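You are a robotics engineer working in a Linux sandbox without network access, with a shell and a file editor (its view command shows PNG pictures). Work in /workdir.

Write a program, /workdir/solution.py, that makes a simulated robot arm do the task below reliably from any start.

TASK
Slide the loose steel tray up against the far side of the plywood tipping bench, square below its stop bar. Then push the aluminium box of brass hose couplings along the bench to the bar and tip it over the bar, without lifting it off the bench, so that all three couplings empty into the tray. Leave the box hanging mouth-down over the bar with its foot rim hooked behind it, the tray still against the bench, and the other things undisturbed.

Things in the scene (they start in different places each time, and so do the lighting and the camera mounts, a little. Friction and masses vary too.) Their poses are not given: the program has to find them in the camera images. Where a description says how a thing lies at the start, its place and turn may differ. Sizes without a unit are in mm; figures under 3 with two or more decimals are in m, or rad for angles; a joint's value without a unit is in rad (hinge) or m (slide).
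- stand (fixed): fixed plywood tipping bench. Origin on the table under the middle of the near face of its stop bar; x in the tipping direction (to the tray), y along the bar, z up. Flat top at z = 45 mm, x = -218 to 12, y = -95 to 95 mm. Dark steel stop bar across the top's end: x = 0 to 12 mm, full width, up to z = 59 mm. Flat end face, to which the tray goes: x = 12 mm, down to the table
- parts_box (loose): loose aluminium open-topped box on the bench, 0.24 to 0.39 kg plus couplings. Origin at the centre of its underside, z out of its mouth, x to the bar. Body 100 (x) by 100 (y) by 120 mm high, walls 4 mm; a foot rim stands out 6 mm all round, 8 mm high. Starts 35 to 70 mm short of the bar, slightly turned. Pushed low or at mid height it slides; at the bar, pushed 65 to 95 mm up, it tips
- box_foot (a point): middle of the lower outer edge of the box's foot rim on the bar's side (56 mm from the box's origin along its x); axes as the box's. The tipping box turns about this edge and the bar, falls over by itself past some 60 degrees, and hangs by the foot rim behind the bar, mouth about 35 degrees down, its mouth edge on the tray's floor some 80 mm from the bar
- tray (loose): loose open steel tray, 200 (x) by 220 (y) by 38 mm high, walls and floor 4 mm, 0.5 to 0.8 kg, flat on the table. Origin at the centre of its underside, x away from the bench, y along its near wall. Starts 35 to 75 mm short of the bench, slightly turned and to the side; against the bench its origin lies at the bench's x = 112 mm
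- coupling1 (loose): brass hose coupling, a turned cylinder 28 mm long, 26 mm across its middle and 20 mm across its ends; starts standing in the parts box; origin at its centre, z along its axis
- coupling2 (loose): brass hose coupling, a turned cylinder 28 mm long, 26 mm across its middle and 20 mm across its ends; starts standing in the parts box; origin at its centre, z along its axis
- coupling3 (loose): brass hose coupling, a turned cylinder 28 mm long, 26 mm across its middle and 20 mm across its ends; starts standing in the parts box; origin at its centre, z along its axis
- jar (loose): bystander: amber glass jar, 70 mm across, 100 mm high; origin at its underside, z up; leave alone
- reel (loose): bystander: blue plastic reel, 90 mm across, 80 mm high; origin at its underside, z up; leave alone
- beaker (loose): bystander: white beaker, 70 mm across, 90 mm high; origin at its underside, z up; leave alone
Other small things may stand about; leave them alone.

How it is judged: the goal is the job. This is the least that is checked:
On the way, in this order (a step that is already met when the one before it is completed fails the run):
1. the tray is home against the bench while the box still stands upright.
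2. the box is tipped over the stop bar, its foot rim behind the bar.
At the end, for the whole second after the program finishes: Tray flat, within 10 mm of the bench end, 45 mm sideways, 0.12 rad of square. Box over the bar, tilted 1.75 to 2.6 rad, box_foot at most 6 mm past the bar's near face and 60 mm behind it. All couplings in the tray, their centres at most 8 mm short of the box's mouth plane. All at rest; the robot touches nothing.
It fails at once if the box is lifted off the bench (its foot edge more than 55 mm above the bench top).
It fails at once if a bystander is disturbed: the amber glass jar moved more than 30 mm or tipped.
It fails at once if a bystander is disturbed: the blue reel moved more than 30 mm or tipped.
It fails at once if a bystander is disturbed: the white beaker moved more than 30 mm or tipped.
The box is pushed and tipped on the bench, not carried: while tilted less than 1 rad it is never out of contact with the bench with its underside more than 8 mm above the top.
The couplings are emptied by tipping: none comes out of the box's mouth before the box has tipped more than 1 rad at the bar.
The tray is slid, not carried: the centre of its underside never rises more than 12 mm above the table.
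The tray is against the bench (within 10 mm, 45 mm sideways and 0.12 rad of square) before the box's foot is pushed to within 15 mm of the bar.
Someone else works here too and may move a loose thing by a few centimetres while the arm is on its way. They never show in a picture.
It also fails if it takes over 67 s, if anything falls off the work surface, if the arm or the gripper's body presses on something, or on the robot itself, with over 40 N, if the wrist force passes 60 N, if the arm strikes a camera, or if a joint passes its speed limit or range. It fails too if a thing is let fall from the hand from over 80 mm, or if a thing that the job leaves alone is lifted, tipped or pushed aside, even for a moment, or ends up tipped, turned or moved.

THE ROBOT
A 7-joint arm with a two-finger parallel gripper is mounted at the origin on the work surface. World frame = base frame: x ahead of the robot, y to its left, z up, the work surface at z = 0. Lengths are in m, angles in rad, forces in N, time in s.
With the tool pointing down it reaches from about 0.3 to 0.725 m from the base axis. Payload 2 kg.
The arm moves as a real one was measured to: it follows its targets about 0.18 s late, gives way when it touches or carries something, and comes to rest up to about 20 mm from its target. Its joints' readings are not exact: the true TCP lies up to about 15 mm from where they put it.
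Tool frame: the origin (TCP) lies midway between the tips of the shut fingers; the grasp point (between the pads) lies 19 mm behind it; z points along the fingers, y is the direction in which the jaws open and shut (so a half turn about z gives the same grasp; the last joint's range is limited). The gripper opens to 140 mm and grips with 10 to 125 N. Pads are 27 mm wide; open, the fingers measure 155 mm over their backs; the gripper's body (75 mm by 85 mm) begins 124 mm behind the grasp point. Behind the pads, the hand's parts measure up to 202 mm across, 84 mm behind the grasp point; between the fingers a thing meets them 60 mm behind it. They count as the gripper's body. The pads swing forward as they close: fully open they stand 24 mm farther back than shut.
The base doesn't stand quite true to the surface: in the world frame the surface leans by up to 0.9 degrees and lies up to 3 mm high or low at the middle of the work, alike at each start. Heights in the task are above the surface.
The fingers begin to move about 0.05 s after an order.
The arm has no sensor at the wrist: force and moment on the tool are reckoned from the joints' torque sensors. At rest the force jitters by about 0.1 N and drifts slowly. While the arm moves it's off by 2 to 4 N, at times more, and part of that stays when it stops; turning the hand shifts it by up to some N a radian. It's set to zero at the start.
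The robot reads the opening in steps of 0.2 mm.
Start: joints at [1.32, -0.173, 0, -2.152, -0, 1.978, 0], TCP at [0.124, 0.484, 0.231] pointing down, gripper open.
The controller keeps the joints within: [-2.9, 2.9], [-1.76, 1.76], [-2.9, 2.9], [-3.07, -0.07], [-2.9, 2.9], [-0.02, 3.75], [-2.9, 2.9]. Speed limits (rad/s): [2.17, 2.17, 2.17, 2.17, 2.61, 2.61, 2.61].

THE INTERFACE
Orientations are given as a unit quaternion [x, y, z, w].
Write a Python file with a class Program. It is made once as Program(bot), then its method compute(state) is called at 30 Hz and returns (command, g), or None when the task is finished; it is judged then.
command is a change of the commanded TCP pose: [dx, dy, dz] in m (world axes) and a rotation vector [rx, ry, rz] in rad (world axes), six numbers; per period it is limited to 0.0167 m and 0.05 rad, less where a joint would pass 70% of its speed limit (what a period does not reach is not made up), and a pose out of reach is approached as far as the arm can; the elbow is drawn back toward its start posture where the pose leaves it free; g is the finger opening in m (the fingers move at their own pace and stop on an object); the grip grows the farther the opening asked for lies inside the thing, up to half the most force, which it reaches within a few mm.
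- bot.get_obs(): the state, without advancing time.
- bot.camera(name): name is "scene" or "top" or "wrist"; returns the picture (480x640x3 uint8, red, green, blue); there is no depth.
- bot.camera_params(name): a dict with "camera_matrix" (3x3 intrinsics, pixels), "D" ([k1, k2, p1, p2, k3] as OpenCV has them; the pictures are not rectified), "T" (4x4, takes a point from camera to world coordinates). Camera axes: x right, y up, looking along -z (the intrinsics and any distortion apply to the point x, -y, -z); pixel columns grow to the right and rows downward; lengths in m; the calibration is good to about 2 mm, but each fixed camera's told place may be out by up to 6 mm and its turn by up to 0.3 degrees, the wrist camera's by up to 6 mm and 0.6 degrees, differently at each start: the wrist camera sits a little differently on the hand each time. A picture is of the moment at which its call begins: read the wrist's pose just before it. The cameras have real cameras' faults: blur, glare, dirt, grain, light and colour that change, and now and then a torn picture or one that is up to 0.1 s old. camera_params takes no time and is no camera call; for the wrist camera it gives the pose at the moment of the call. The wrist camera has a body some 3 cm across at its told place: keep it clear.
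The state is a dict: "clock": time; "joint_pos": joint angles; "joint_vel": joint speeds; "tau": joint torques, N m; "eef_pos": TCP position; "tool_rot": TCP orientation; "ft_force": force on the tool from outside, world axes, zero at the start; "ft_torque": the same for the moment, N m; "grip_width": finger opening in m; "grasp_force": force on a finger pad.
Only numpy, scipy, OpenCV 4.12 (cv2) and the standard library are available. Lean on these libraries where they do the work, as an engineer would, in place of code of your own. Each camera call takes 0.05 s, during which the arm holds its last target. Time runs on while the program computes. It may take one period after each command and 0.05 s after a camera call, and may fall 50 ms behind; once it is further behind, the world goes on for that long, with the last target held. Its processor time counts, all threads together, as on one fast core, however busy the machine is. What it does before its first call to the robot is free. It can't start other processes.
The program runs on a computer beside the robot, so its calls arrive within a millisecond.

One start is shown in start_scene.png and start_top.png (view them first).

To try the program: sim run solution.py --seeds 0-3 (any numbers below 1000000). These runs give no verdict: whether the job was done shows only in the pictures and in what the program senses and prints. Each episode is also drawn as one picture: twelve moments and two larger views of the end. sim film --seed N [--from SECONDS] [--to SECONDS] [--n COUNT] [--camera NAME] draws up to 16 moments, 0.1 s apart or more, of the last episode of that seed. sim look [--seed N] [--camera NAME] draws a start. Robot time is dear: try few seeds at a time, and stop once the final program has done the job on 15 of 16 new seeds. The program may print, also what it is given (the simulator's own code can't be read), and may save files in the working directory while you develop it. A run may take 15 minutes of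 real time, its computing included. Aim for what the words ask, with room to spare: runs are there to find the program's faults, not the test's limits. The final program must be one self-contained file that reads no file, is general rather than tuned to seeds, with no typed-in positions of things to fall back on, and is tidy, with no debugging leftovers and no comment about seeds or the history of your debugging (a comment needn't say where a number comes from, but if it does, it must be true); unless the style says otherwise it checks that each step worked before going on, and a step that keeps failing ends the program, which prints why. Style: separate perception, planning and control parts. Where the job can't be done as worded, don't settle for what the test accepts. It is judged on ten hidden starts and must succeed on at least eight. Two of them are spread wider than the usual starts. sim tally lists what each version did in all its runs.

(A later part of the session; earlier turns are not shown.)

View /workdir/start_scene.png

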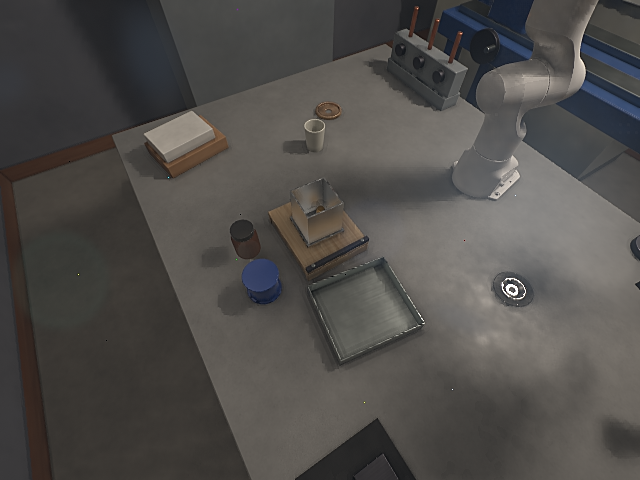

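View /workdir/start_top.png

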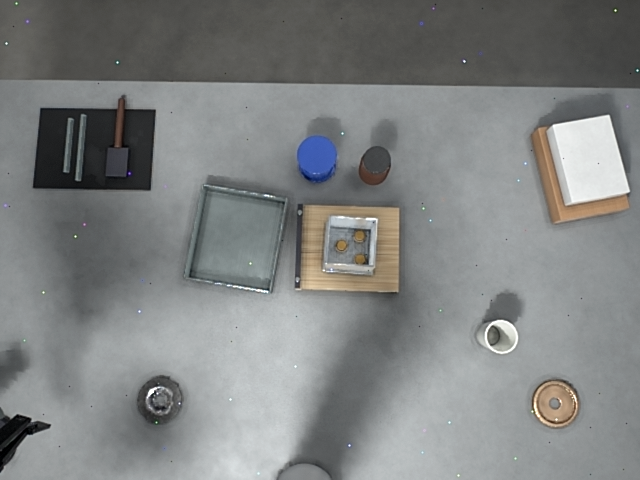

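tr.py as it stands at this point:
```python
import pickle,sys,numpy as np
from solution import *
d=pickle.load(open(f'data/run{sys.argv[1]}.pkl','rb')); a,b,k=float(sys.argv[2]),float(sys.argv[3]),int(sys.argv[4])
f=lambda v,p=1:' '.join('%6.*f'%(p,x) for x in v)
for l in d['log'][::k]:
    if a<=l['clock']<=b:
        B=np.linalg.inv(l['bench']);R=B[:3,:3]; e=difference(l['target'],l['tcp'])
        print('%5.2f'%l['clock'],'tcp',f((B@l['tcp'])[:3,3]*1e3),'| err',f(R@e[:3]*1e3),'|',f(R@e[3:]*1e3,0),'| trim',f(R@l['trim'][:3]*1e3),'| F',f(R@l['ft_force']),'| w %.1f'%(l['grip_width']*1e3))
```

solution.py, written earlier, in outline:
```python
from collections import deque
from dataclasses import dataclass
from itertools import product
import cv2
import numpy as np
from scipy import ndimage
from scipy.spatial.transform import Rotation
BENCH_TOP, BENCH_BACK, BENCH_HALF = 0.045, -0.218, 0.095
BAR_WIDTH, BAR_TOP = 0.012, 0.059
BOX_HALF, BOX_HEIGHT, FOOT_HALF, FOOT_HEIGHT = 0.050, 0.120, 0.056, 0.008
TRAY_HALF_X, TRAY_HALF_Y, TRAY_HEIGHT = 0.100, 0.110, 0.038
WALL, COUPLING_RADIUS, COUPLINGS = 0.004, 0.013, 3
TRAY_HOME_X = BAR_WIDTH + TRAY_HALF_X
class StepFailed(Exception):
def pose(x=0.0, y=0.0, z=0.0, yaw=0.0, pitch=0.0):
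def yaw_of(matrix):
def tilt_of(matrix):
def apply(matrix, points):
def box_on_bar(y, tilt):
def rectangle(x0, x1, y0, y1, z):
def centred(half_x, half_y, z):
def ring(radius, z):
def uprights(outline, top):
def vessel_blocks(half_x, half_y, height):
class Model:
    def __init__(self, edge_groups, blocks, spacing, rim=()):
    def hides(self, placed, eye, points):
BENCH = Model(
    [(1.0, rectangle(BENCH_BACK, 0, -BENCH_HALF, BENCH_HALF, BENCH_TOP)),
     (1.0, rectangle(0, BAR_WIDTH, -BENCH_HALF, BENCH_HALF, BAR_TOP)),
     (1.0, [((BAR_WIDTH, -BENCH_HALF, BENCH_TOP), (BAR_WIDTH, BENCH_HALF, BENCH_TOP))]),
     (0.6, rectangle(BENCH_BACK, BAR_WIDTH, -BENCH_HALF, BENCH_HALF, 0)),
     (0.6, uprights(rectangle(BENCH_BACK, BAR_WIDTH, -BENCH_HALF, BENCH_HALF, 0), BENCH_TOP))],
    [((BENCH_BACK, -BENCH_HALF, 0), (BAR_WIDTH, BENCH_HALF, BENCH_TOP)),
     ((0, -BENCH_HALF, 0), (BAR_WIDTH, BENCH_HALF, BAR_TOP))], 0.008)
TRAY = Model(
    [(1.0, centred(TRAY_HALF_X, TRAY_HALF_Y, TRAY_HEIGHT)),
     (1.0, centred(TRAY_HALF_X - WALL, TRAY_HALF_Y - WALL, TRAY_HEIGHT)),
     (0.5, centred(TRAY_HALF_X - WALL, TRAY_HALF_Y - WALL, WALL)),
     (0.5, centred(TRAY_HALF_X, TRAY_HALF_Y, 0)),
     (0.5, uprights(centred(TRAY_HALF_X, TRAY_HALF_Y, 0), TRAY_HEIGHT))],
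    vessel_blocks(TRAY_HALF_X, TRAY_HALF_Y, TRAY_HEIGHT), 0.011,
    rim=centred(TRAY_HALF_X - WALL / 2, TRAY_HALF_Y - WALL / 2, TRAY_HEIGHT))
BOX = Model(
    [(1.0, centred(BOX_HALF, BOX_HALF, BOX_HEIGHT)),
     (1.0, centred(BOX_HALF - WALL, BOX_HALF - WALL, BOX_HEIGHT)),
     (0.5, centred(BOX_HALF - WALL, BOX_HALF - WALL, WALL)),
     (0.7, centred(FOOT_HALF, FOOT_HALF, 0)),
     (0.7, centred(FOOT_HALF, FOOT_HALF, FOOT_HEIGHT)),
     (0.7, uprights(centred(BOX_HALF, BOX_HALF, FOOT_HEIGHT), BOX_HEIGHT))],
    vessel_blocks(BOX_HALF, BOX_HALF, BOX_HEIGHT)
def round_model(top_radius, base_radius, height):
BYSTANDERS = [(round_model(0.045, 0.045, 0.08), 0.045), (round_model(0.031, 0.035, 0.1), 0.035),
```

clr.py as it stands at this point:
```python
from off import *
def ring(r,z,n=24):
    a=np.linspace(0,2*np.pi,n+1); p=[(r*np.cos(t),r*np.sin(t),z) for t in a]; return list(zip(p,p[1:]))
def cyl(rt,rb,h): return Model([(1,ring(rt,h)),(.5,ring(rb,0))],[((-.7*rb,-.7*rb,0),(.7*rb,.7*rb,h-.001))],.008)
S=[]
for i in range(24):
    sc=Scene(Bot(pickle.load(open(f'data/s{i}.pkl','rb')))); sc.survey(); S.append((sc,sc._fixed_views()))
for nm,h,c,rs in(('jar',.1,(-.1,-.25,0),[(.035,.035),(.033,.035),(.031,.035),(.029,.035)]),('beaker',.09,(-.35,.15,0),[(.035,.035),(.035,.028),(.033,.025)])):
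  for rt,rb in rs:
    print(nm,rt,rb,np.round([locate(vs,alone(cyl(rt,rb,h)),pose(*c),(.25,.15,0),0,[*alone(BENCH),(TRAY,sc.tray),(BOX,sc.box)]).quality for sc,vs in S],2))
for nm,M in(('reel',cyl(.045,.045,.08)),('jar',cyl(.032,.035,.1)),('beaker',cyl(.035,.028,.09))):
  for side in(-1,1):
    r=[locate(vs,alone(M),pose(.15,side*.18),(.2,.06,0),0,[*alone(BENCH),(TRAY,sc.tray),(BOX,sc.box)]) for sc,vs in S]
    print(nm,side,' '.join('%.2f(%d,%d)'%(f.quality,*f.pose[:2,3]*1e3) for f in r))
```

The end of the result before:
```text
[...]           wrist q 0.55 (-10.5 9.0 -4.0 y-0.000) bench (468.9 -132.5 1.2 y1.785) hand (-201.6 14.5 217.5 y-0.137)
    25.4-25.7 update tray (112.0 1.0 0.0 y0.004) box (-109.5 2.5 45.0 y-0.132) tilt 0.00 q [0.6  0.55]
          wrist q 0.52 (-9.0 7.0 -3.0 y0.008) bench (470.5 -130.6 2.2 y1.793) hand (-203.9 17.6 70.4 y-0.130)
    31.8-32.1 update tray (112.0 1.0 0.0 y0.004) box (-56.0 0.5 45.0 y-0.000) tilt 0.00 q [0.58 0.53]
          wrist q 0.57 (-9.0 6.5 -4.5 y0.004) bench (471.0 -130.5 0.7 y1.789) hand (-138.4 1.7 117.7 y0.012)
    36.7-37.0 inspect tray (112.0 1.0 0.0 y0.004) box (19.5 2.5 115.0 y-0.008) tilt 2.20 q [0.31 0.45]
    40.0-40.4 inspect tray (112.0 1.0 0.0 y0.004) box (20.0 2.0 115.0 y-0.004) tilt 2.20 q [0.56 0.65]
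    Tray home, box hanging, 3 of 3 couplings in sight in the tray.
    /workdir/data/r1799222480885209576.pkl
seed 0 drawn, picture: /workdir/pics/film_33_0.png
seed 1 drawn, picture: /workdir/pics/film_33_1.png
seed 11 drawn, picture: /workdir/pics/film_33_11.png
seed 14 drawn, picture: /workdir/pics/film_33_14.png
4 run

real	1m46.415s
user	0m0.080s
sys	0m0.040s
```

```bash
cd /workdir; cat > ct.py <<'E'
import pickle,sys,numpy as np
from solution import *
for s in sys.argv[1:]:
    d=pickle.load(open(f'data/run{s}.pkl','rb')); L=d['log']
    P=np.array([apply(np.linalg.inv(l['bench'])@l['tcp'],(-PAD_HALF,0,0)) for l in L]); F=np.array([l['bench'][:3,:3].T@l['ft_force'] for l in L]); t=np.array([l['clock'] for l in L]); w=np.array([l['grip_width'] for l in L])
    m=(P[:,0]<-.05)&(P[:,2]<.092); k=np.flatnonzero(m)[P[m,0].argmax()]
    g=w<.005; e=np.flatnonzero((P[:,0]<.1)&(P[:,0]>0)&(P[:,2]<.195))
    print(s,'bar contact corner',np.round(P[k]*1e3,1),'Fx min %.1f'%F[m,0].min(),'| grip z range %.1f'%(np.ptp([l['tcp'][2,3] for l,a in zip(L,g) if a])*1e3),'Fz',np.round([F[g,2].min(),F[g,2].max()],1),'| peak at t=%.1f'%t[np.linalg.norm(F,axis=1).argmax()],np.round(F[np.linalg.norm(F,axis=1).argmax()],1),'| end-arc F',np.round(np.abs(F[e]-F[e[-1]]).max(0),1), 'minq',np.round(np.abs(np.array([l['joint_pos'] for l in L])).max(0),1))
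E
python3 ct.py 0 1 11 14; python3 tr.py 14 6 17 4; python3 tr.py 0 24 35 5
```

View /workdir/pics/film_33_14.png

```text
0 bar contact corner [-110.9    6.4   77.6] Fx min -27.6 | grip z range 1.5 Fz [-4.9  3.1] | peak at t=26.9 [-27.6   5.8   1.4] | end-arc F [1.4 1.8 4.2] minq [1.3 0.4 0.4 2.5 0.5 2.5 1.8]
1 bar contact corner [-99.9  -2.9  77.1] Fx min -2.5 | grip z range 0.4 Fz [-3.   1.6] | peak at t=8.9 [ 2.6  9.1 15. ] | end-arc F [2.3 1.8 3.7] minq [1.3 0.8 0.3 2.2 0.4 2.4 1.4]
11 bar contact corner [-100.3   -1.2   78.1] Fx min -9.0 | grip z range 0.6 Fz [-3.   1.6] | peak at t=8.9 [-0.2  5.5 18.8] | end-arc F [2.2 1.7 3.9] minq [1.3 0.5 0.3 2.2 0.4 2.4 1.7]
14 bar contact corner [-1.033e+02  1.000e-01  7.730e+01] Fx min -8.6 | grip z range 0.9 Fz [-3.8 -0.1] | peak at t=15.3 [17.6  1.7 -1. ] | end-arc F [2.3 3.4 2.7] minq [1.3 0.5 0.3 2.6 0.3 2.6 1. ]
 6.42 tcp  264.3    7.9   73.7 | err    0.8    0.7    0.5 |     -2     -1      1 | trim    0.2   -9.1   -0.4 | F   -0.1    0.3    1.1 | w 60.0
 6.55 tcp  264.5    7.9   73.7 | err    3.2    0.7   -1.6 |     -2     -1      1 | trim    0.3   -8.9   -0.2 | F   -0.1    0.1    0.8 | w 60.0
 6.68 tcp  265.7    7.7   73.6 | err    4.6    0.9   -4.9 |     -1     -0      0 | trim    0.4   -8.6   -0.1 | F    0.9   -0.2    0.9 | w 60.0
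 6.82 tcp  268.6    7.2   72.3 | err    1.7    1.5   -8.2 |      0      0     -2 | trim    0.6   -8.2   -0.4 | F   -0.2    1.0   -1.0 | w 60.0
 6.95 tcp  270.6    6.4   69.1 | err   -0.3    2.3   -9.7 |      1      0     -4 | trim    0.7   -7.6   -1.2 | F    0.6    1.6    0.1 | w 60.0
 7.08 tcp  270.9    5.6   64.3 | err   -0.6    3.1   -9.5 |     -0     -1     -3 | trim    0.5   -6.7   -2.1 | F    0.4    1.3   -1.3 | w 60.0
 7.22 tcp  270.5    4.9   58.9 | err   -0.3    3.8   -8.8 |     -1     -2     -1 | trim    0.4   -5.6   -2.7 | F    0.1    0.1    1.2 | w 60.0
 7.35 tcp  270.3    4.8   53.4 | err   -0.0    3.9   -7.9 |     -2     -2      2 | trim    0.4   -4.3   -3.2 | F    0.5   -0.2   -0.1 | w 60.0
 7.48 tcp  270.2    5.6   47.9 | err    0.0    3.0   -7.0 |     -2     -2      3 | trim    0.4   -3.2   -3.3 | F    1.4   -0.3   -0.6 | w 60.0
 7.62 tcp  270.3    6.8   42.8 | err   -0.0    1.8   -6.7 |     -2     -1      2 | trim    0.4   -2.5   -3.2 | F    1.2    1.3   -0.8 | w 60.0
 7.75 tcp  270.4    7.9   38.3 | err   -0.1    0.8   -6.8 |     -1     -0      2 | trim    0.3   -2.1   -3.1 | F    1.6   -0.2    0.1 | w 60.0
 7.88 tcp  270.4    8.5   34.0 | err   -0.1    0.1   -7.1 |     -0      0      1 | trim    0.3   -2.0   -3.1 | F    1.5    0.3    1.3 | w 60.0
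 8.02 tcp  270.4    8.8   29.6 | err   -0.1   -0.2   -7.4 |      0      0      0 | trim    0.3   -2.1   -3.2 | F    1.6   -0.6    0.5 | w 60.0
 8.15 tcp  270.4    8.9   25.0 | err   -0.1   -0.3   -7.5 |      1      1     -0 | trim    0.2   -2.1   -3.4 | F    2.2   -0.2    1.3 | w 60.0
 8.28 tcp  270.4    8.9   20.3 | err   -0.1   -0.2   -7.4 |      1      0     -0 | trim    0.2   -2.2   -3.5 | F    2.0    1.2    0.6 | w 60.0
 8.42 tcp  270.4    8.8   15.5 | err   -0.1   -0.1   -7.2 |      0      0     -0 | trim    0.1   -2.3   -3.6 | F    1.2    1.0    1.6 | w 60.0
 8.55 tcp  270.4    8.6   10.7 | err    0.0    0.0    0.0 |      0      0      0 | trim    0.1   -9.1   -0.5 | F    1.0    2.8    8.6 | w 60.0
 8.68 tcp  270.4    8.3   10.8 | err    0.0    0.3   -0.1 |      1      1      1 | trim    0.1   -9.1   -0.5 | F    1.6    4.3    7.2 | w 60.0
 8.82 tcp  270.4    8.3   10.8 | err   -0.0    0.3   -0.1 |      1      0      1 | trim    0.1   -9.1   -0.5 | F    1.7    4.4    7.0 | w 60.0
 8.95 tcp  270.4    8.3   10.8 | err    0.0    0.3    0.0 |      1      0      1 | trim    0.1   -9.1   -0.5 | F    1.8    4.3    6.8 | w 60.0
 9.08 tcp  270.4    8.3   10.8 | err   -0.0    0.3    3.1 |      1      0      1 | trim    0.1   -9.0   -0.6 | F    1.6    4.5    6.8 | w 60.0
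 9.22 tcp  270.4    8.3   10.9 | err   -0.1    0.4    9.1 |      1      0      1 | trim    0.1   -8.9   -0.5 | F    1.4    2.8    3.4 | w 60.0
 9.35 tcp  270.7    5.1   12.7 | err   -0.4    3.5   11.5 |      6      1      0 | trim    0.0   -8.3    0.5 | F    1.7    2.4   -0.8 | w 60.0
 9.48 tcp  271.1    1.5   15.2 | err   -0.8    7.1    9.5 |      9      1      0 | trim   -0.2   -6.4    2.5 | F    0.8    0.4   -0.1 | w 60.0
 9.62 tcp  271.2    1.1   17.5 | err   -0.9    7.6    7.2 |      7      1      0 | trim   -0.5   -3.9    4.9 | F    1.1    1.1    0.0 | w 60.0
 9.75 tcp  271.1    2.5   19.9 | err   -0.8    6.2    4.8 |      3      1      1 | trim   -0.7   -1.8    6.8 | F    2.2    1.0    0.0 | w 60.0
 9.88 tcp  271.1    3.6   22.6 | err   -0.9    5.0    2.1 |      1      2      1 | trim   -1.0   -0.0    7.8 | F    0.9    0.1   -2.3 | w 60.0
10.02 tcp  271.2    4.2   24.9 | err   -0.9    4.4   -0.2 |     -0      2      1 | trim   -1.3    1.5    8.0 | F    2.9    0.9   -2.1 | w 60.0
10.15 tcp  271.2    4.6   26.2 | err   -0.9    4.1   -1.5 |     -0      2      1 | trim   -1.6    2.8    7.6 | F    1.2    0.1   -1.7 | w 60.0
10.28 tcp  271.2    4.7   26.6 | err   -0.9    3.9   -1.9 |     -1      2      1 | trim   -1.9    4.1    7.0 | F    0.9   -0.1   -1.1 | w 60.0
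10.42 tcp  271.1    5.5   26.2 | err   -0.8    3.2   -1.5 |     -2      2      1 | trim   -2.1    5.2    6.5 | F   -0.0    0.6   -1.2 | w 60.0
10.55 tcp  270.9    7.0   25.4 | err   -0.6    1.6   -0.7 |     -4      2      1 | trim   -2.1    5.2    6.5 | F    0.3    0.1   -0.1 | w 60.0
10.68 tcp  270.8    8.2   25.1 | err   -0.5    0.5   -0.4 |     -5      1      1 | trim   -2.1    5.2    6.5 | F    1.1    0.1   -0.2 | w 60.0
10.82 tcp  270.8    8.4   25.2 | err   -0.5    0.3   -0.5 |     -5      1      1 | trim   -2.1    5.2    6.5 | F    1.3    0.3   -0.8 | w 33.6
10.95 tcp  273.7    8.3   26.1 | err   -3.4    0.4   -1.4 |     -4      2     -4 | trim   -2.1    5.2    6.5 | F   -3.4   -1.1   -0.1 | w 2.2
11.08 tcp  273.4    8.9   26.0 | err   -3.1   -0.2   -1.3 |     -4      2     -4 | trim   -2.1    5.2    6.5 | F    3.5   -1.5   -1.7 | w 2.1
11.22 tcp  273.4    8.9   26.0 | err   -3.1   -0.2   -1.3 |     -4      2     -4 | trim   -2.1    5.2    6.5 | F    3.5   -1.4   -1.7 | w 2.1
11.35 tcp  262.3    8.9   19.3 | err   -3.3   -0.2   -1.3 |     -4      2     -4 | trim   -2.4    5.2    6.4 | F    3.4   -1.6   -1.8 | w 2.1
11.86 tcp  262.2    8.9   19.3 | err   -6.1   -0.9   -1.1 |     -3      2     -9 | trim   -3.4    5.1    6.0 | F    3.9   -1.4   -2.0 | w 2.1
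11.99 tcp  262.0    8.8   19.3 | err  -11.5   -2.0   -0.7 |     -2      1    -18 | trim   -4.5    5.0    5.5 | F    5.5   -0.7   -1.9 | w 2.1
12.12 tcp  259.3    8.6   19.3 | err  -14.5   -3.0   -0.2 |     -1      0    -21 | trim   -6.2    4.8    5.2 | F    5.4   -0.8   -1.5 | w 2.1
12.26 tcp  253.0    8.0   19.3 | err  -13.8   -3.6   -0.0 |      0     -0    -20 | trim   -8.0    4.2    5.0 | F    5.7   -0.3   -1.9 | w 2.1
12.39 tcp  245.2    7.5   19.3 | err  -11.7   -4.2   -0.0 |      0      0    -17 | trim   -9.3    3.5    5.0 | F    4.7   -0.5   -1.2 | w 2.1
12.53 tcp  237.7    7.1   19.3 | err   -9.9   -4.9    0.0 |      0      0    -15 | trim   -9.9    2.6    5.0 | F    4.9   -1.3   -2.3 | w 2.1
12.66 tcp  231.1    6.8   19.3 | err   -8.0   -5.5    0.0 |      0      1    -12 | trim  -10.2    1.4    5.0 | F    3.6   -0.4   -2.0 | w 2.1
12.79 tcp  225.4    6.6   19.4 | err   -3.4   -5.5   -0.1 |      0      1     -5 | trim  -10.3   -0.1    5.0 | F    6.6    1.0   -0.9 | w 2.1
12.93 tcp  221.6    5.9   19.8 | err    0.4   -4.8   -0.4 |      1      1      2 | trim  -10.2   -1.7    4.9 | F    5.8    0.5   -2.2 | w 2.1
13.06 tcp  220.2    5.4   20.1 | err    1.8   -4.3   -0.7 |      2      1      5 | trim   -9.8   -3.1    4.7 | F    5.5    0.4   -2.8 | w 2.1
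13.19 tcp  219.9    5.1   20.2 | err    2.1   -4.0   -0.9 |      3      1      5 | trim   -9.1   -4.4    4.4 | F    5.3    0.8   -3.0 | w 2.1
13.32 tcp  219.7    4.7   20.2 | err    2.3   -3.6   -0.8 |      3      1      6 | trim   -8.8   -5.0    4.2 | F    5.3    1.8   -2.2 | w 2.1
13.46 tcp  219.7    4.4   19.8 | err    2.4   -3.3   -0.4 |      2      1      6 | trim   -8.8   -5.0    4.2 | F    5.3    2.1   -2.3 | w 2.1
13.59 tcp  219.6    4.4   19.6 | err    1.3   -3.3   -0.2 |      1      1      6 | trim   -8.0   -6.0    4.2 | F    5.3    2.8   -2.2 | w 2.1
13.72 tcp  219.6    4.2   19.6 | err   -1.2   -3.1   -0.3 |      1      1      6 | trim   -7.3   -7.1    4.1 | F    4.7    2.5   -2.0 | w 2.1
13.86 tcp  219.0    3.6   19.7 | err   -3.2   -2.5   -0.3 |      1      0      7 | trim   -6.8   -8.0    4.0 | F    5.6    3.1   -2.5 | w 2.1
13.99 tcp  217.6    2.6   19.7 | err   -4.5   -1.5   -0.3 |      1      0      9 | trim   -6.9   -8.5    3.9 | F    4.9    1.9   -1.8 | w 2.1
14.12 tcp  215.4    1.6   19.6 | err   -4.9   -0.5   -0.3 |      0      0      8 | trim   -7.2   -8.8    3.8 | F    5.1    0.8   -2.4 | w 2.1
14.26 tcp  212.8    0.8   19.6 | err   -4.9    0.3   -0.3 |      1      0      5 | trim   -7.5   -8.8    3.7 | F    6.1    2.0   -3.0 | w 2.1
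14.39 tcp  210.0    0.3   19.6 | err   -4.9    0.8   -0.3 |      1      0      2 | trim   -7.8   -8.6    3.6 | F    5.0   -0.3   -3.4 | w 2.1
14.53 tcp  208.3    0.8   19.4 | err   -5.8    0.3   -0.1 |     -1      0     -2 | trim   -8.2   -8.4    3.5 | F    7.8    1.6   -3.2 | w 2.1
14.66 tcp  208.1    1.2   19.3 | err   -8.3   -0.1   -0.0 |     -2      0     -4 | trim   -9.2   -8.4    3.5 | F    8.2    1.6   -1.8 | w 2.1
14.79 tcp  208.1    1.2   19.3 | err  -10.8   -0.1   -0.0 |     -2      0     -5 | trim  -11.1   -8.4    3.5 | F    9.9    1.8   -1.8 | w 2.1
14.93 tcp  208.0    1.2   19.3 | err  -13.4   -0.1   -0.0 |     -2      2     -5 | trim  -13.8   -8.5    3.5 | F   11.7    2.0   -1.4 | w 2.1
15.06 tcp  207.9    1.2   19.3 | err  -16.0   -0.1   -0.0 |     -2      5     -5 | trim  -17.4   -8.5    3.5 | F   13.7    2.0   -1.2 | w 2.1
15.19 tcp  207.8    1.2   19.4 | err  -18.5   -0.1   -0.0 |     -2      8     -6 | trim  -21.7   -8.5    3.5 | F   15.9    2.2   -1.3 | w 2.1
15.32 tcp  205.9    1.0   19.5 | err    1.9    0.2   -0.2 |      0      1     -2 | trim  -21.7   -8.5    3.5 | F    3.6    0.8   -2.0 | w 11.9
15.46 tcp  194.7   -1.9   21.5 | err   13.1    3.1   -2.1 |      6      0      3 | trim  -21.7   -8.5    3.5 | F    1.8   -0.3   -0.2 | w 45.2
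15.59 tcp  189.9   -3.4   22.6 | err    1.4    0.5   -0.3 |      1     -0      1 | trim   -2.1    5.2    6.5 | F    1.0    0.1   -0.1 | w 60.0
15.72 tcp  189.8   -3.0   22.5 | err    1.4    0.1   -0.3 |     -0      0      1 | trim   -2.1    5.2    6.5 | F    0.9    0.7   -0.3 | w 60.0
15.86 tcp  189.9   -2.8   22.5 | err    1.4   -0.1   -0.2 |     -1      0      1 | trim   -2.1    5.2    6.5 | F    1.3    0.8    0.0 | w 60.0
15.99 tcp  189.9   -2.8   22.4 | err    1.2   -0.1    2.2 |     -1      0      1 | trim   -1.9    5.2    6.4 | F    1.4    0.9   -0.4 | w 60.0
16.12 tcp  190.3   -2.6   22.7 | err    0.7   -0.3   12.7 |     -1      0     -0 | trim   -1.6    5.2    6.4 | F    1.3    0.1   -0.6 | w 60.0
16.26 tcp  191.0   -1.1   25.9 | err   -0.5   -1.7   27.6 |     -4      1     -1 | trim   -1.5    4.9    6.8 | F   -0.2   -0.0   -1.9 | w 60.0
16.39 tcp  191.9    0.8   36.8 | err   -1.8   -3.7   33.5 |     -7      3     -2 | trim   -1.6    4.1    8.2 | F    0.1   -0.2   -3.7 | w 60.0
16.52 tcp  192.3    0.3   56.0 | err   -2.4   -3.2   22.9 |     -5      6     -2 | trim   -2.1    3.2   10.1 | F    0.9   -0.2   -2.2 | w 60.0
16.66 tcp  192.2   -1.4   75.1 | err   -2.3   -1.4    6.4 |      2      8     -2 | trim   -2.5    2.7   10.9 | F    1.4   -0.3   -1.5 | w 60.0
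16.79 tcp  192.0   -2.2   85.5 | err   -1.9   -0.5    7.7 |      9      8     -1 | trim   -2.8    2.6   10.4 | F    1.4    1.5   -0.3 | w 50.0
16.93 tcp  192.2   -1.1   90.2 | err   -1.7   -1.3   26.5 |      6      7     -1 | trim   -3.1    2.5    9.7 | F    0.3   -1.0   -1.3 | w 50.0
24.23 tcp -199.3   30.3   70.4 | err    1.7    0.3    2.0 |      0     -2      0 | trim   -1.2   -7.3    5.4 | F  -15.1    0.2   -3.8 | w 50.0
24.39 tcp -198.8   30.1   70.5 | err    7.5   -0.4    1.8 |      1     -2      0 | trim   -1.0   -7.1    6.2 | F  -15.9    0.4   -3.2 | w 50.0
24.56 tcp -194.5   28.5   71.4 | err   10.6    0.2    0.9 |      3      0     -5 | trim   -0.5   -6.6    6.7 | F  -13.2    1.9   -3.1 | w 50.0
24.73 tcp -187.5   26.0   72.9 | err   10.9    1.6   -0.5 |      7      3    -14 | trim    0.3   -5.7    6.8 | F  -15.2    3.0   -2.5 | w 50.0
24.89 tcp -180.2   24.2   74.0 | err   11.0    2.3   -1.6 |      9      6    -23 | trim    1.2   -4.3    6.3 | F  -15.2    1.9   -4.1 | w 50.0
25.06 tcp -174.7   23.4   73.9 | err   12.2    0.0   -1.5 |      9      4      1 | trim    2.3   -3.0    5.7 | F  -18.9    1.7   -2.3 | w 50.0
25.23 tcp -172.2   22.0   74.0 | err   16.3   -1.9   -1.6 |     12     -1     23 | trim    5.0   -1.9    5.0 | F  -19.2    2.3   -3.4 | w 50.0
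25.39 tcp -166.3   20.4   74.0 | err   17.1   -3.4   -1.6 |     13     -4     33 | trim    8.6   -1.5    4.4 | F  -19.9   -1.1   -1.0 | w 50.0
25.56 tcp -157.1   18.7   74.0 | err   14.6   -4.9   -1.6 |     14     -6     37 | trim   11.7   -1.7    3.7 | F  -21.0    0.9   -0.3 | w 50.0
25.73 tcp -145.6   17.4   74.3 | err    9.8   -6.8   -1.9 |     14     -7     35 | trim   13.3   -2.6    3.0 | F  -18.4    0.6   -1.5 | w 50.0
25.89 tcp -134.4   15.5   74.3 | err    5.3   -8.2   -2.0 |     14     -8     31 | trim   12.8   -4.2    2.2 | F  -18.4    1.1   -2.5 | w 50.0
26.06 tcp -127.9   11.8   74.3 | err    3.8   -6.8   -2.0 |     13     -7     30 | trim   11.6   -5.8    1.5 | F  -18.6    2.0   -0.2 | w 50.0
26.23 tcp -124.4    8.1   74.0 | err    1.3   -3.4   -1.7 |      6     -3     19 | trim   11.1   -7.1    0.7 | F  -21.1    3.6   -0.9 | w 50.0
26.39 tcp -124.1    7.5   73.7 | err    4.0   -2.7   -1.3 |     -3     -1     10 | trim   11.2   -8.2    0.2 | F  -22.1    5.3   -0.7 | w 50.0
26.56 tcp -124.0    6.8   73.1 | err    7.2   -2.1   -0.8 |     -6     -1      7 | trim   12.0   -9.2   -0.2 | F  -22.7    5.1    0.7 | w 50.0
26.73 tcp -123.8    6.5   73.0 | err   10.3   -1.8   -0.6 |     -6     -2      5 | trim   14.1   -9.9   -0.5 | F  -25.2    5.9    1.0 | w 50.0
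26.89 tcp -123.8    6.5   73.0 | err    0.1   -0.0   -0.0 |      0     -1     -2 | trim   -1.4   -7.3    4.9 | F  -25.2    5.1    1.0 | w 50.0
27.06 tcp -125.2    5.9   73.1 | err    1.5    0.7   -0.1 |      2     -2      0 | trim   -1.4   -7.3    4.9 | F  -14.6    0.2   -4.1 | w 50.0
27.23 tcp -125.4    5.6   73.1 | err    1.0    0.8   -0.1 |      2     -3      1 | trim   -1.1   -7.2    4.9 | F  -13.9    0.1   -4.0 | w 50.0
27.39 tcp -125.4    5.6   73.1 | err   -5.8    0.0   -0.4 |     -0     -4      2 | trim   -0.5   -6.9    4.9 | F  -13.7   -0.4   -4.3 | w 50.0
27.56 tcp -127.2    5.7   73.1 | err  -11.5   -0.9    1.5 |     -1     -5      2 | trim   -0.6   -6.6    4.8 | F  -12.8    0.1   -3.0 | w 50.0
27.73 tcp -134.5    5.4   73.4 | err   -4.2   -0.7   11.0 |      5     -5      2 | trim   -2.1   -6.8    4.5 | F  -14.1    0.5   -3.8 | w 50.0
27.89 tcp -139.6    1.4   77.0 | err    1.0    3.3   17.2 |     13     -6      8 | trim   -2.4   -6.2    5.9 | F  -12.4    1.2   -3.8 | w 50.0
28.06 tcp -138.5   -1.1   86.2 | err   -0.2    5.8   17.7 |     16      2      4 | trim   -2.1   -4.2    8.4 | F  -14.0   -1.2   -4.9 | w 50.0
28.23 tcp -135.8   -1.6   99.3 | err   -2.8    6.3   13.5 |     19     13     -4 | trim   -2.9   -1.7   10.0 | F  -15.0   -0.5   -4.9 | w 50.0
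28.39 tcp -135.8    0.0  111.8 | err   -2.8    4.7    3.6 |     20     16    -16 | trim   -4.1    0.5   10.3 | F  -12.8   -2.1   -4.2 | w 50.0
28.56 tcp -137.3    2.1  118.4 | err   -1.4    2.7   -3.1 |     18     11    -17 | trim   -4.9    1.9    9.5 | F  -14.2   -1.9   -4.0 | w 50.0
28.73 tcp -138.5    3.8  118.8 | err   -0.2    1.0   -3.4 |     11      6    -11 | trim   -5.2    2.5    8.1 | F  -11.8   -2.1   -3.7 | w 50.0
28.89 tcp -139.3    4.7  118.4 | err    0.6    0.1   -3.0 |      6      3     -5 | trim   -5.0    2.7    6.8 | F  -12.6   -0.7   -3.5 | w 50.0
29.06 tcp -139.7    5.0  118.2 | err    1.0   -0.2   -2.8 |      3      1     -1 | trim   -4.7    2.6    5.7 | F  -12.9   -0.8   -3.4 | w 50.0
29.23 tcp -139.9    5.1  118.1 | err    1.2   -0.3   -2.8 |      2      1      1 | trim   -4.2    2.5    4.6 | F  -13.7   -0.9   -3.3 | w 50.0
29.39 tcp -139.9    5.1  118.1 | err    1.2   -0.3   -2.7 |      1      1      2 | trim   -3.8    2.4    3.7 | F  -13.5   -1.0   -3.6 | w 50.0
29.56 tcp -139.9    5.1  118.1 | err    1.2   -0.3   -2.7 |      1      1      2 | trim   -3.8    2.4    3.7 | F  -13.5   -1.0   -3.5 | w 50.0
30.13 tcp -139.9    5.1  118.1 | err    5.0    0.8   -2.7 |      1      1      2 | trim   -3.3    2.3    2.6 | F  -13.4   -1.1   -3.5 | w 50.0
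30.30 tcp -139.0    5.1  118.0 | err   13.4    3.4   -2.7 |      0      1      2 | trim   -2.6    2.2    1.5 | F  -14.2   -1.7   -3.1 | w 50.0
30.47 tcp -132.0    7.2  116.2 | err   14.7    3.3    1.5 |     -8      5     -1 | trim   -0.9    2.6    0.8 | F  -15.1   -2.6   -2.4 | w 50.0
30.63 tcp -124.9    9.2  114.7 | err   12.7    1.3   11.6 |    -17     11     -4 | trim    0.9    2.9    1.1 | F  -17.9   -0.5   -3.4 | w 50.0
30.80 tcp -122.0    9.0  118.9 | err   15.6    1.5   15.5 |    -16     14      1 | trim    4.2    3.4    2.8 | F  -18.9   -0.2   -3.2 | w 50.0
30.97 tcp -115.4    8.7  127.5 | err   15.2    1.8   14.6 |     -8     12      2 | trim    7.5    4.1    5.2 | F  -19.5    1.9   -4.2 | w 50.0
31.13 tcp -104.7    8.7  138.7 | err   11.5    1.8   10.5 |      1     12      2 | trim    9.6    4.8    6.5 | F  -17.4   -1.1   -1.7 | w 50.0
31.30 tcp  -91.7    8.8  149.2 | err    6.0    1.7    6.5 |      7     16      1 | trim    9.4    5.5    6.4 | F  -16.6   -0.5   -3.5 | w 50.0
31.47 tcp  -81.0    9.1  155.9 | err    3.1    1.4    5.9 |      8     20      0 | trim    7.3    6.1    5.8 | F  -15.8    0.2   -3.6 | w 50.0
31.63 tcp  -74.0    9.8  160.1 | err    4.7    0.7    6.9 |      8     20      1 | trim    4.9    6.6    5.6 | F  -16.6   -0.6   -1.8 | w 50.0
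31.80 tcp  -68.3   11.2  163.9 | err    7.8   -0.7    7.8 |      6     19      1 | trim    3.4    6.5    6.3 | F  -17.2   -1.7   -2.0 | w 50.0
31.97 tcp  -60.8   13.2  168.4 | err    9.4   -2.7    7.2 |      2     19      1 | trim    2.7    5.8    7.3 | F  -16.2   -1.4   -3.3 | w 50.0
32.13 tcp  -50.9   14.3  173.4 | err    8.9   -3.8    5.2 |     -2     19     -2 | trim    1.8    4.3    8.0 | F  -16.0   -1.1   -2.3 | w 50.0
32.30 tcp  -41.4   13.9  177.6 | err    9.1   -3.4    3.7 |     -4     19     -3 | trim    0.9    2.9    8.3 | F  -14.5   -0.8   -2.4 | w 50.0
32.47 tcp  -32.6   12.8  180.7 | err   10.1   -2.3    2.2 |     -4     18     -3 | trim    0.0    1.8    8.5 | F  -16.0    0.9   -3.3 | w 50.0
32.63 tcp  -23.7   12.1  183.1 | err   11.0   -1.6    0.7 |     -3     19     -2 | trim   -0.4    1.1    8.3 | F  -17.5   -0.6   -1.3 | w 50.0
32.80 tcp  -14.1   12.3  185.0 | err   11.4   -1.8   -1.0 |     -3     19     -1 | trim   -0.6    0.4    8.0 | F  -16.3    0.2   -1.8 | w 50.0
32.97 tcp   -4.4   13.4  186.3 | err   11.6   -2.9   -3.0 |     -3     19     -1 | trim   -0.8   -0.5    7.3 | F  -15.8   -0.3   -1.2 | w 50.0
33.13 tcp    5.1   15.3  186.8 | err   12.0   -4.8   -4.8 |     -5     17     -1 | trim   -0.8   -2.1    6.1 | F  -14.0   -0.7   -2.7 | w 50.0
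33.30 tcp   14.3   17.5  186.7 | err   12.7   -7.0   -6.3 |     -6     15     -1 | trim   -0.6   -4.6    4.4 | F  -14.3   -1.9   -1.1 | w 50.0
33.47 tcp   23.5   17.7  184.8 | err   12.8   -7.2   -6.8 |     -8     14     -1 | trim   -0.1   -7.5    2.7 | F  -15.2    0.8   -1.7 | w 50.0
33.63 tcp   32.9   15.1  180.7 | err    7.2   -4.6   -3.7 |     -7      6     -1 | trim    0.6   -9.8    1.5 | F  -14.6   -0.1   -2.0 | w 50.0
33.80 tcp   40.1   12.6  176.7 | err    0.1   -2.1    0.3 |     -6     -1     -2 | trim    0.6   -9.8    1.5 | F  -14.5   -0.6   -0.6 | w 50.0
33.97 tcp   41.7   11.5  175.3 | err   -1.6   -1.0    1.7 |     -7     -3     -2 | trim    0.6   -9.8    1.5 | F  -16.3    0.0   -0.1 | w 50.0
34.13 tcp   41.5   11.0  175.7 | err   -1.4   -0.5    1.3 |     -6     -4     -2 | trim    0.6   -9.8    1.5 | F  -15.9    0.1   -0.1 | w 50.0
34.30 tcp   41.4   10.9  176.0 | err   -1.3   -0.4    1.1 |     -6     -4     -2 | trim    0.6   -9.8    1.5 | F  -15.5   -0.1   -0.3 | w 50.0
34.47 tcp   41.5   10.9  176.1 | err   -1.3   -0.4    1.2 |     -6     -4     -2 | trim    0.5   -9.9    1.6 | F  -15.7   -0.5   -0.4 | w 50.0
34.97 tcp   41.5   10.8  176.4 | err   -1.0   -0.2   10.5 |     -5     -2     -2 | trim    0.0  -10.0    1.8 | F  -15.1   -0.7   -0.4 | w 50.0
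```

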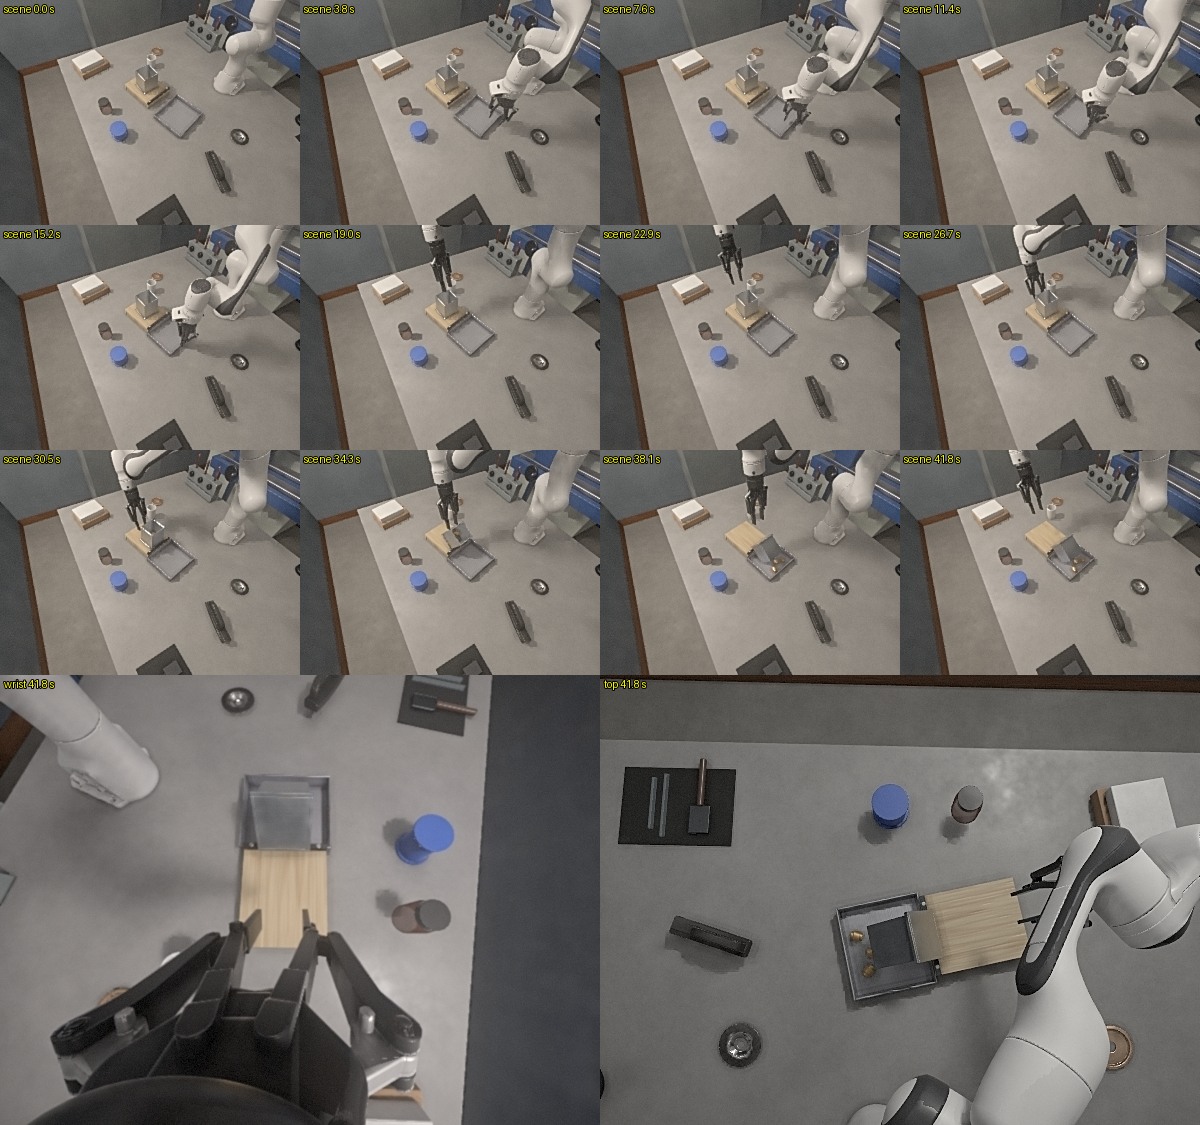

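```bash
cd /workdir; mkdir -p lk; time (for s in $(seq 100 189); do f=$(sim look --seed $s --camera top | sed 's/picture: //'); mv $f lk/$s.png; done)
cat > dist.py <<'E'
import pickle,numpy as np,cv2,glob
from solution import *
d=pickle.load(open('data/s3.pkl','rb')); P=d['top_p']
P['T']=np.mean([pickle.load(open(f'data/s{i}.pkl','rb'))['top_p']['T'] for i in range(24)],0)
rows=[]
for f in sorted(glob.glob('lk/*.png')):
    v=[View([cv2.imread(f)[...,::-1]],P,5)]
    c=plywood_patches(v)[0]
    q,b,t,x=max([Scene._layout(v,g) for g in Scene._bench_guesses(v,c)],key=lambda l:l[0]); b=b[0]
    rows.append([int(f[3:6]),q,*b[:2,3],yaw_of(b),np.hypot(*(b@tray_grip(t))[:2,3]),np.hypot(*(b@behind_box(x,.03,0))[:2,3]),*t[:2,3],yaw_of(t),*x[:2,3],yaw_of(x)])
r=np.array(rows); np.set_printoptions(precision=3,suppress=True,linewidth=150)
print(r.min(0),r.max(0),sep='\n'); print(r[np.argsort(-r[:,5])[:6]]); print(r[np.argsort(-r[:,6])[:6]]); print(r[np.argsort(r[:,1])[:4]])
# FK check
def fk(q):
    T=np.eye(4);out=[]
    for (a,dd,al),th in zip([(0,.333,0),(0,0,-1),(0,.316,1),(.0825,0,1),(-.0825,.384,-1),(0,0,1),(.088,0,1)],q):
        X=np.eye(4);X[:3,:3]=Rotation.from_euler('x',al*np.pi/2).as_matrix();X[0,3]=a
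        T=T@X@pose(0,0,dd,th);out.append(T)
    return out
o=fk(d['st']['joint_pos']); print(o[5][:3,3],o[6][:3,3],d['st']['eef_pos'])
E
python3 dist.py
```

```text
[100.      0.088   0.241  -0.497  -0.176   0.432   0.405   0.102  -0.025  -0.144  -0.176  -0.048  -0.14 ]
[189.      0.801   0.673   0.157   1.899   0.782   0.757   0.19    0.036   0.148  -0.044   0.024   0.148]
[[112.      0.6     0.591   0.155   1.259   0.782   0.529   0.153  -0.002  -0.08   -0.114   0.009   0.092]
 [140.      0.49    0.624   0.148   1.311   0.776   0.594   0.126  -0.005   0.008  -0.176  -0.015   0.144]
 [116.      0.18    0.534   0.157   0.337   0.766   0.405   0.111  -0.025   0.052  -0.066  -0.048  -0.004]
 [179.      0.739   0.588   0.089   1.317   0.746   0.516   0.174  -0.013   0.116  -0.112   0.019  -0.14 ]
 [122.      0.7     0.673  -0.115   1.413   0.744   0.696   0.179   0.001  -0.128  -0.092   0.017   0.04 ]
 [139.      0.633   0.536   0.1     1.275   0.738   0.467   0.185  -0.017  -0.08   -0.097   0.011  -0.108]]
[[103.      0.586   0.634  -0.131   1.817   0.591   0.757   0.184  -0.013   0.048  -0.102   0.001   0.076]
 [129.      0.619   0.586  -0.133   1.851   0.518   0.723   0.178   0.013  -0.044  -0.091  -0.007   0.144]
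 [125.      0.677   0.668  -0.102   1.393   0.705   0.722   0.154   0.012   0.116  -0.115  -0.015   0.068]
 [163.      0.763   0.598  -0.134   1.787   0.566   0.714   0.158   0.001  -0.12   -0.106   0.019   0.128]
 [122.      0.7     0.673  -0.115   1.413   0.744   0.696   0.179   0.001  -0.128  -0.092   0.017   0.04 ]
 [189.      0.57    0.625   0.017   1.795   0.655   0.696   0.155  -0.015  -0.14   -0.119   0.     -0.028]]
[[168.      0.088   0.241  -0.497  -0.176   0.659   0.474   0.102   0.036   0.108  -0.044   0.019   0.084]
 [116.      0.18    0.534   0.157   0.337   0.766   0.405   0.111  -0.025   0.052  -0.066  -0.048  -0.004]
 [115.      0.432   0.564  -0.094   1.801   0.546   0.678   0.147  -0.015  -0.028  -0.121  -0.004  -0.112]
 [140.      0.49    0.624   0.148   1.311   0.776   0.594   0.126  -0.005   0.008  -0.176  -0.015   0.144]]
[0.102 0.399 0.581] [0.124 0.485 0.58 ] [0.124 0.484 0.23 ]

real	7m50.424s
user	0m4.448s
sys	0m1.075s
```

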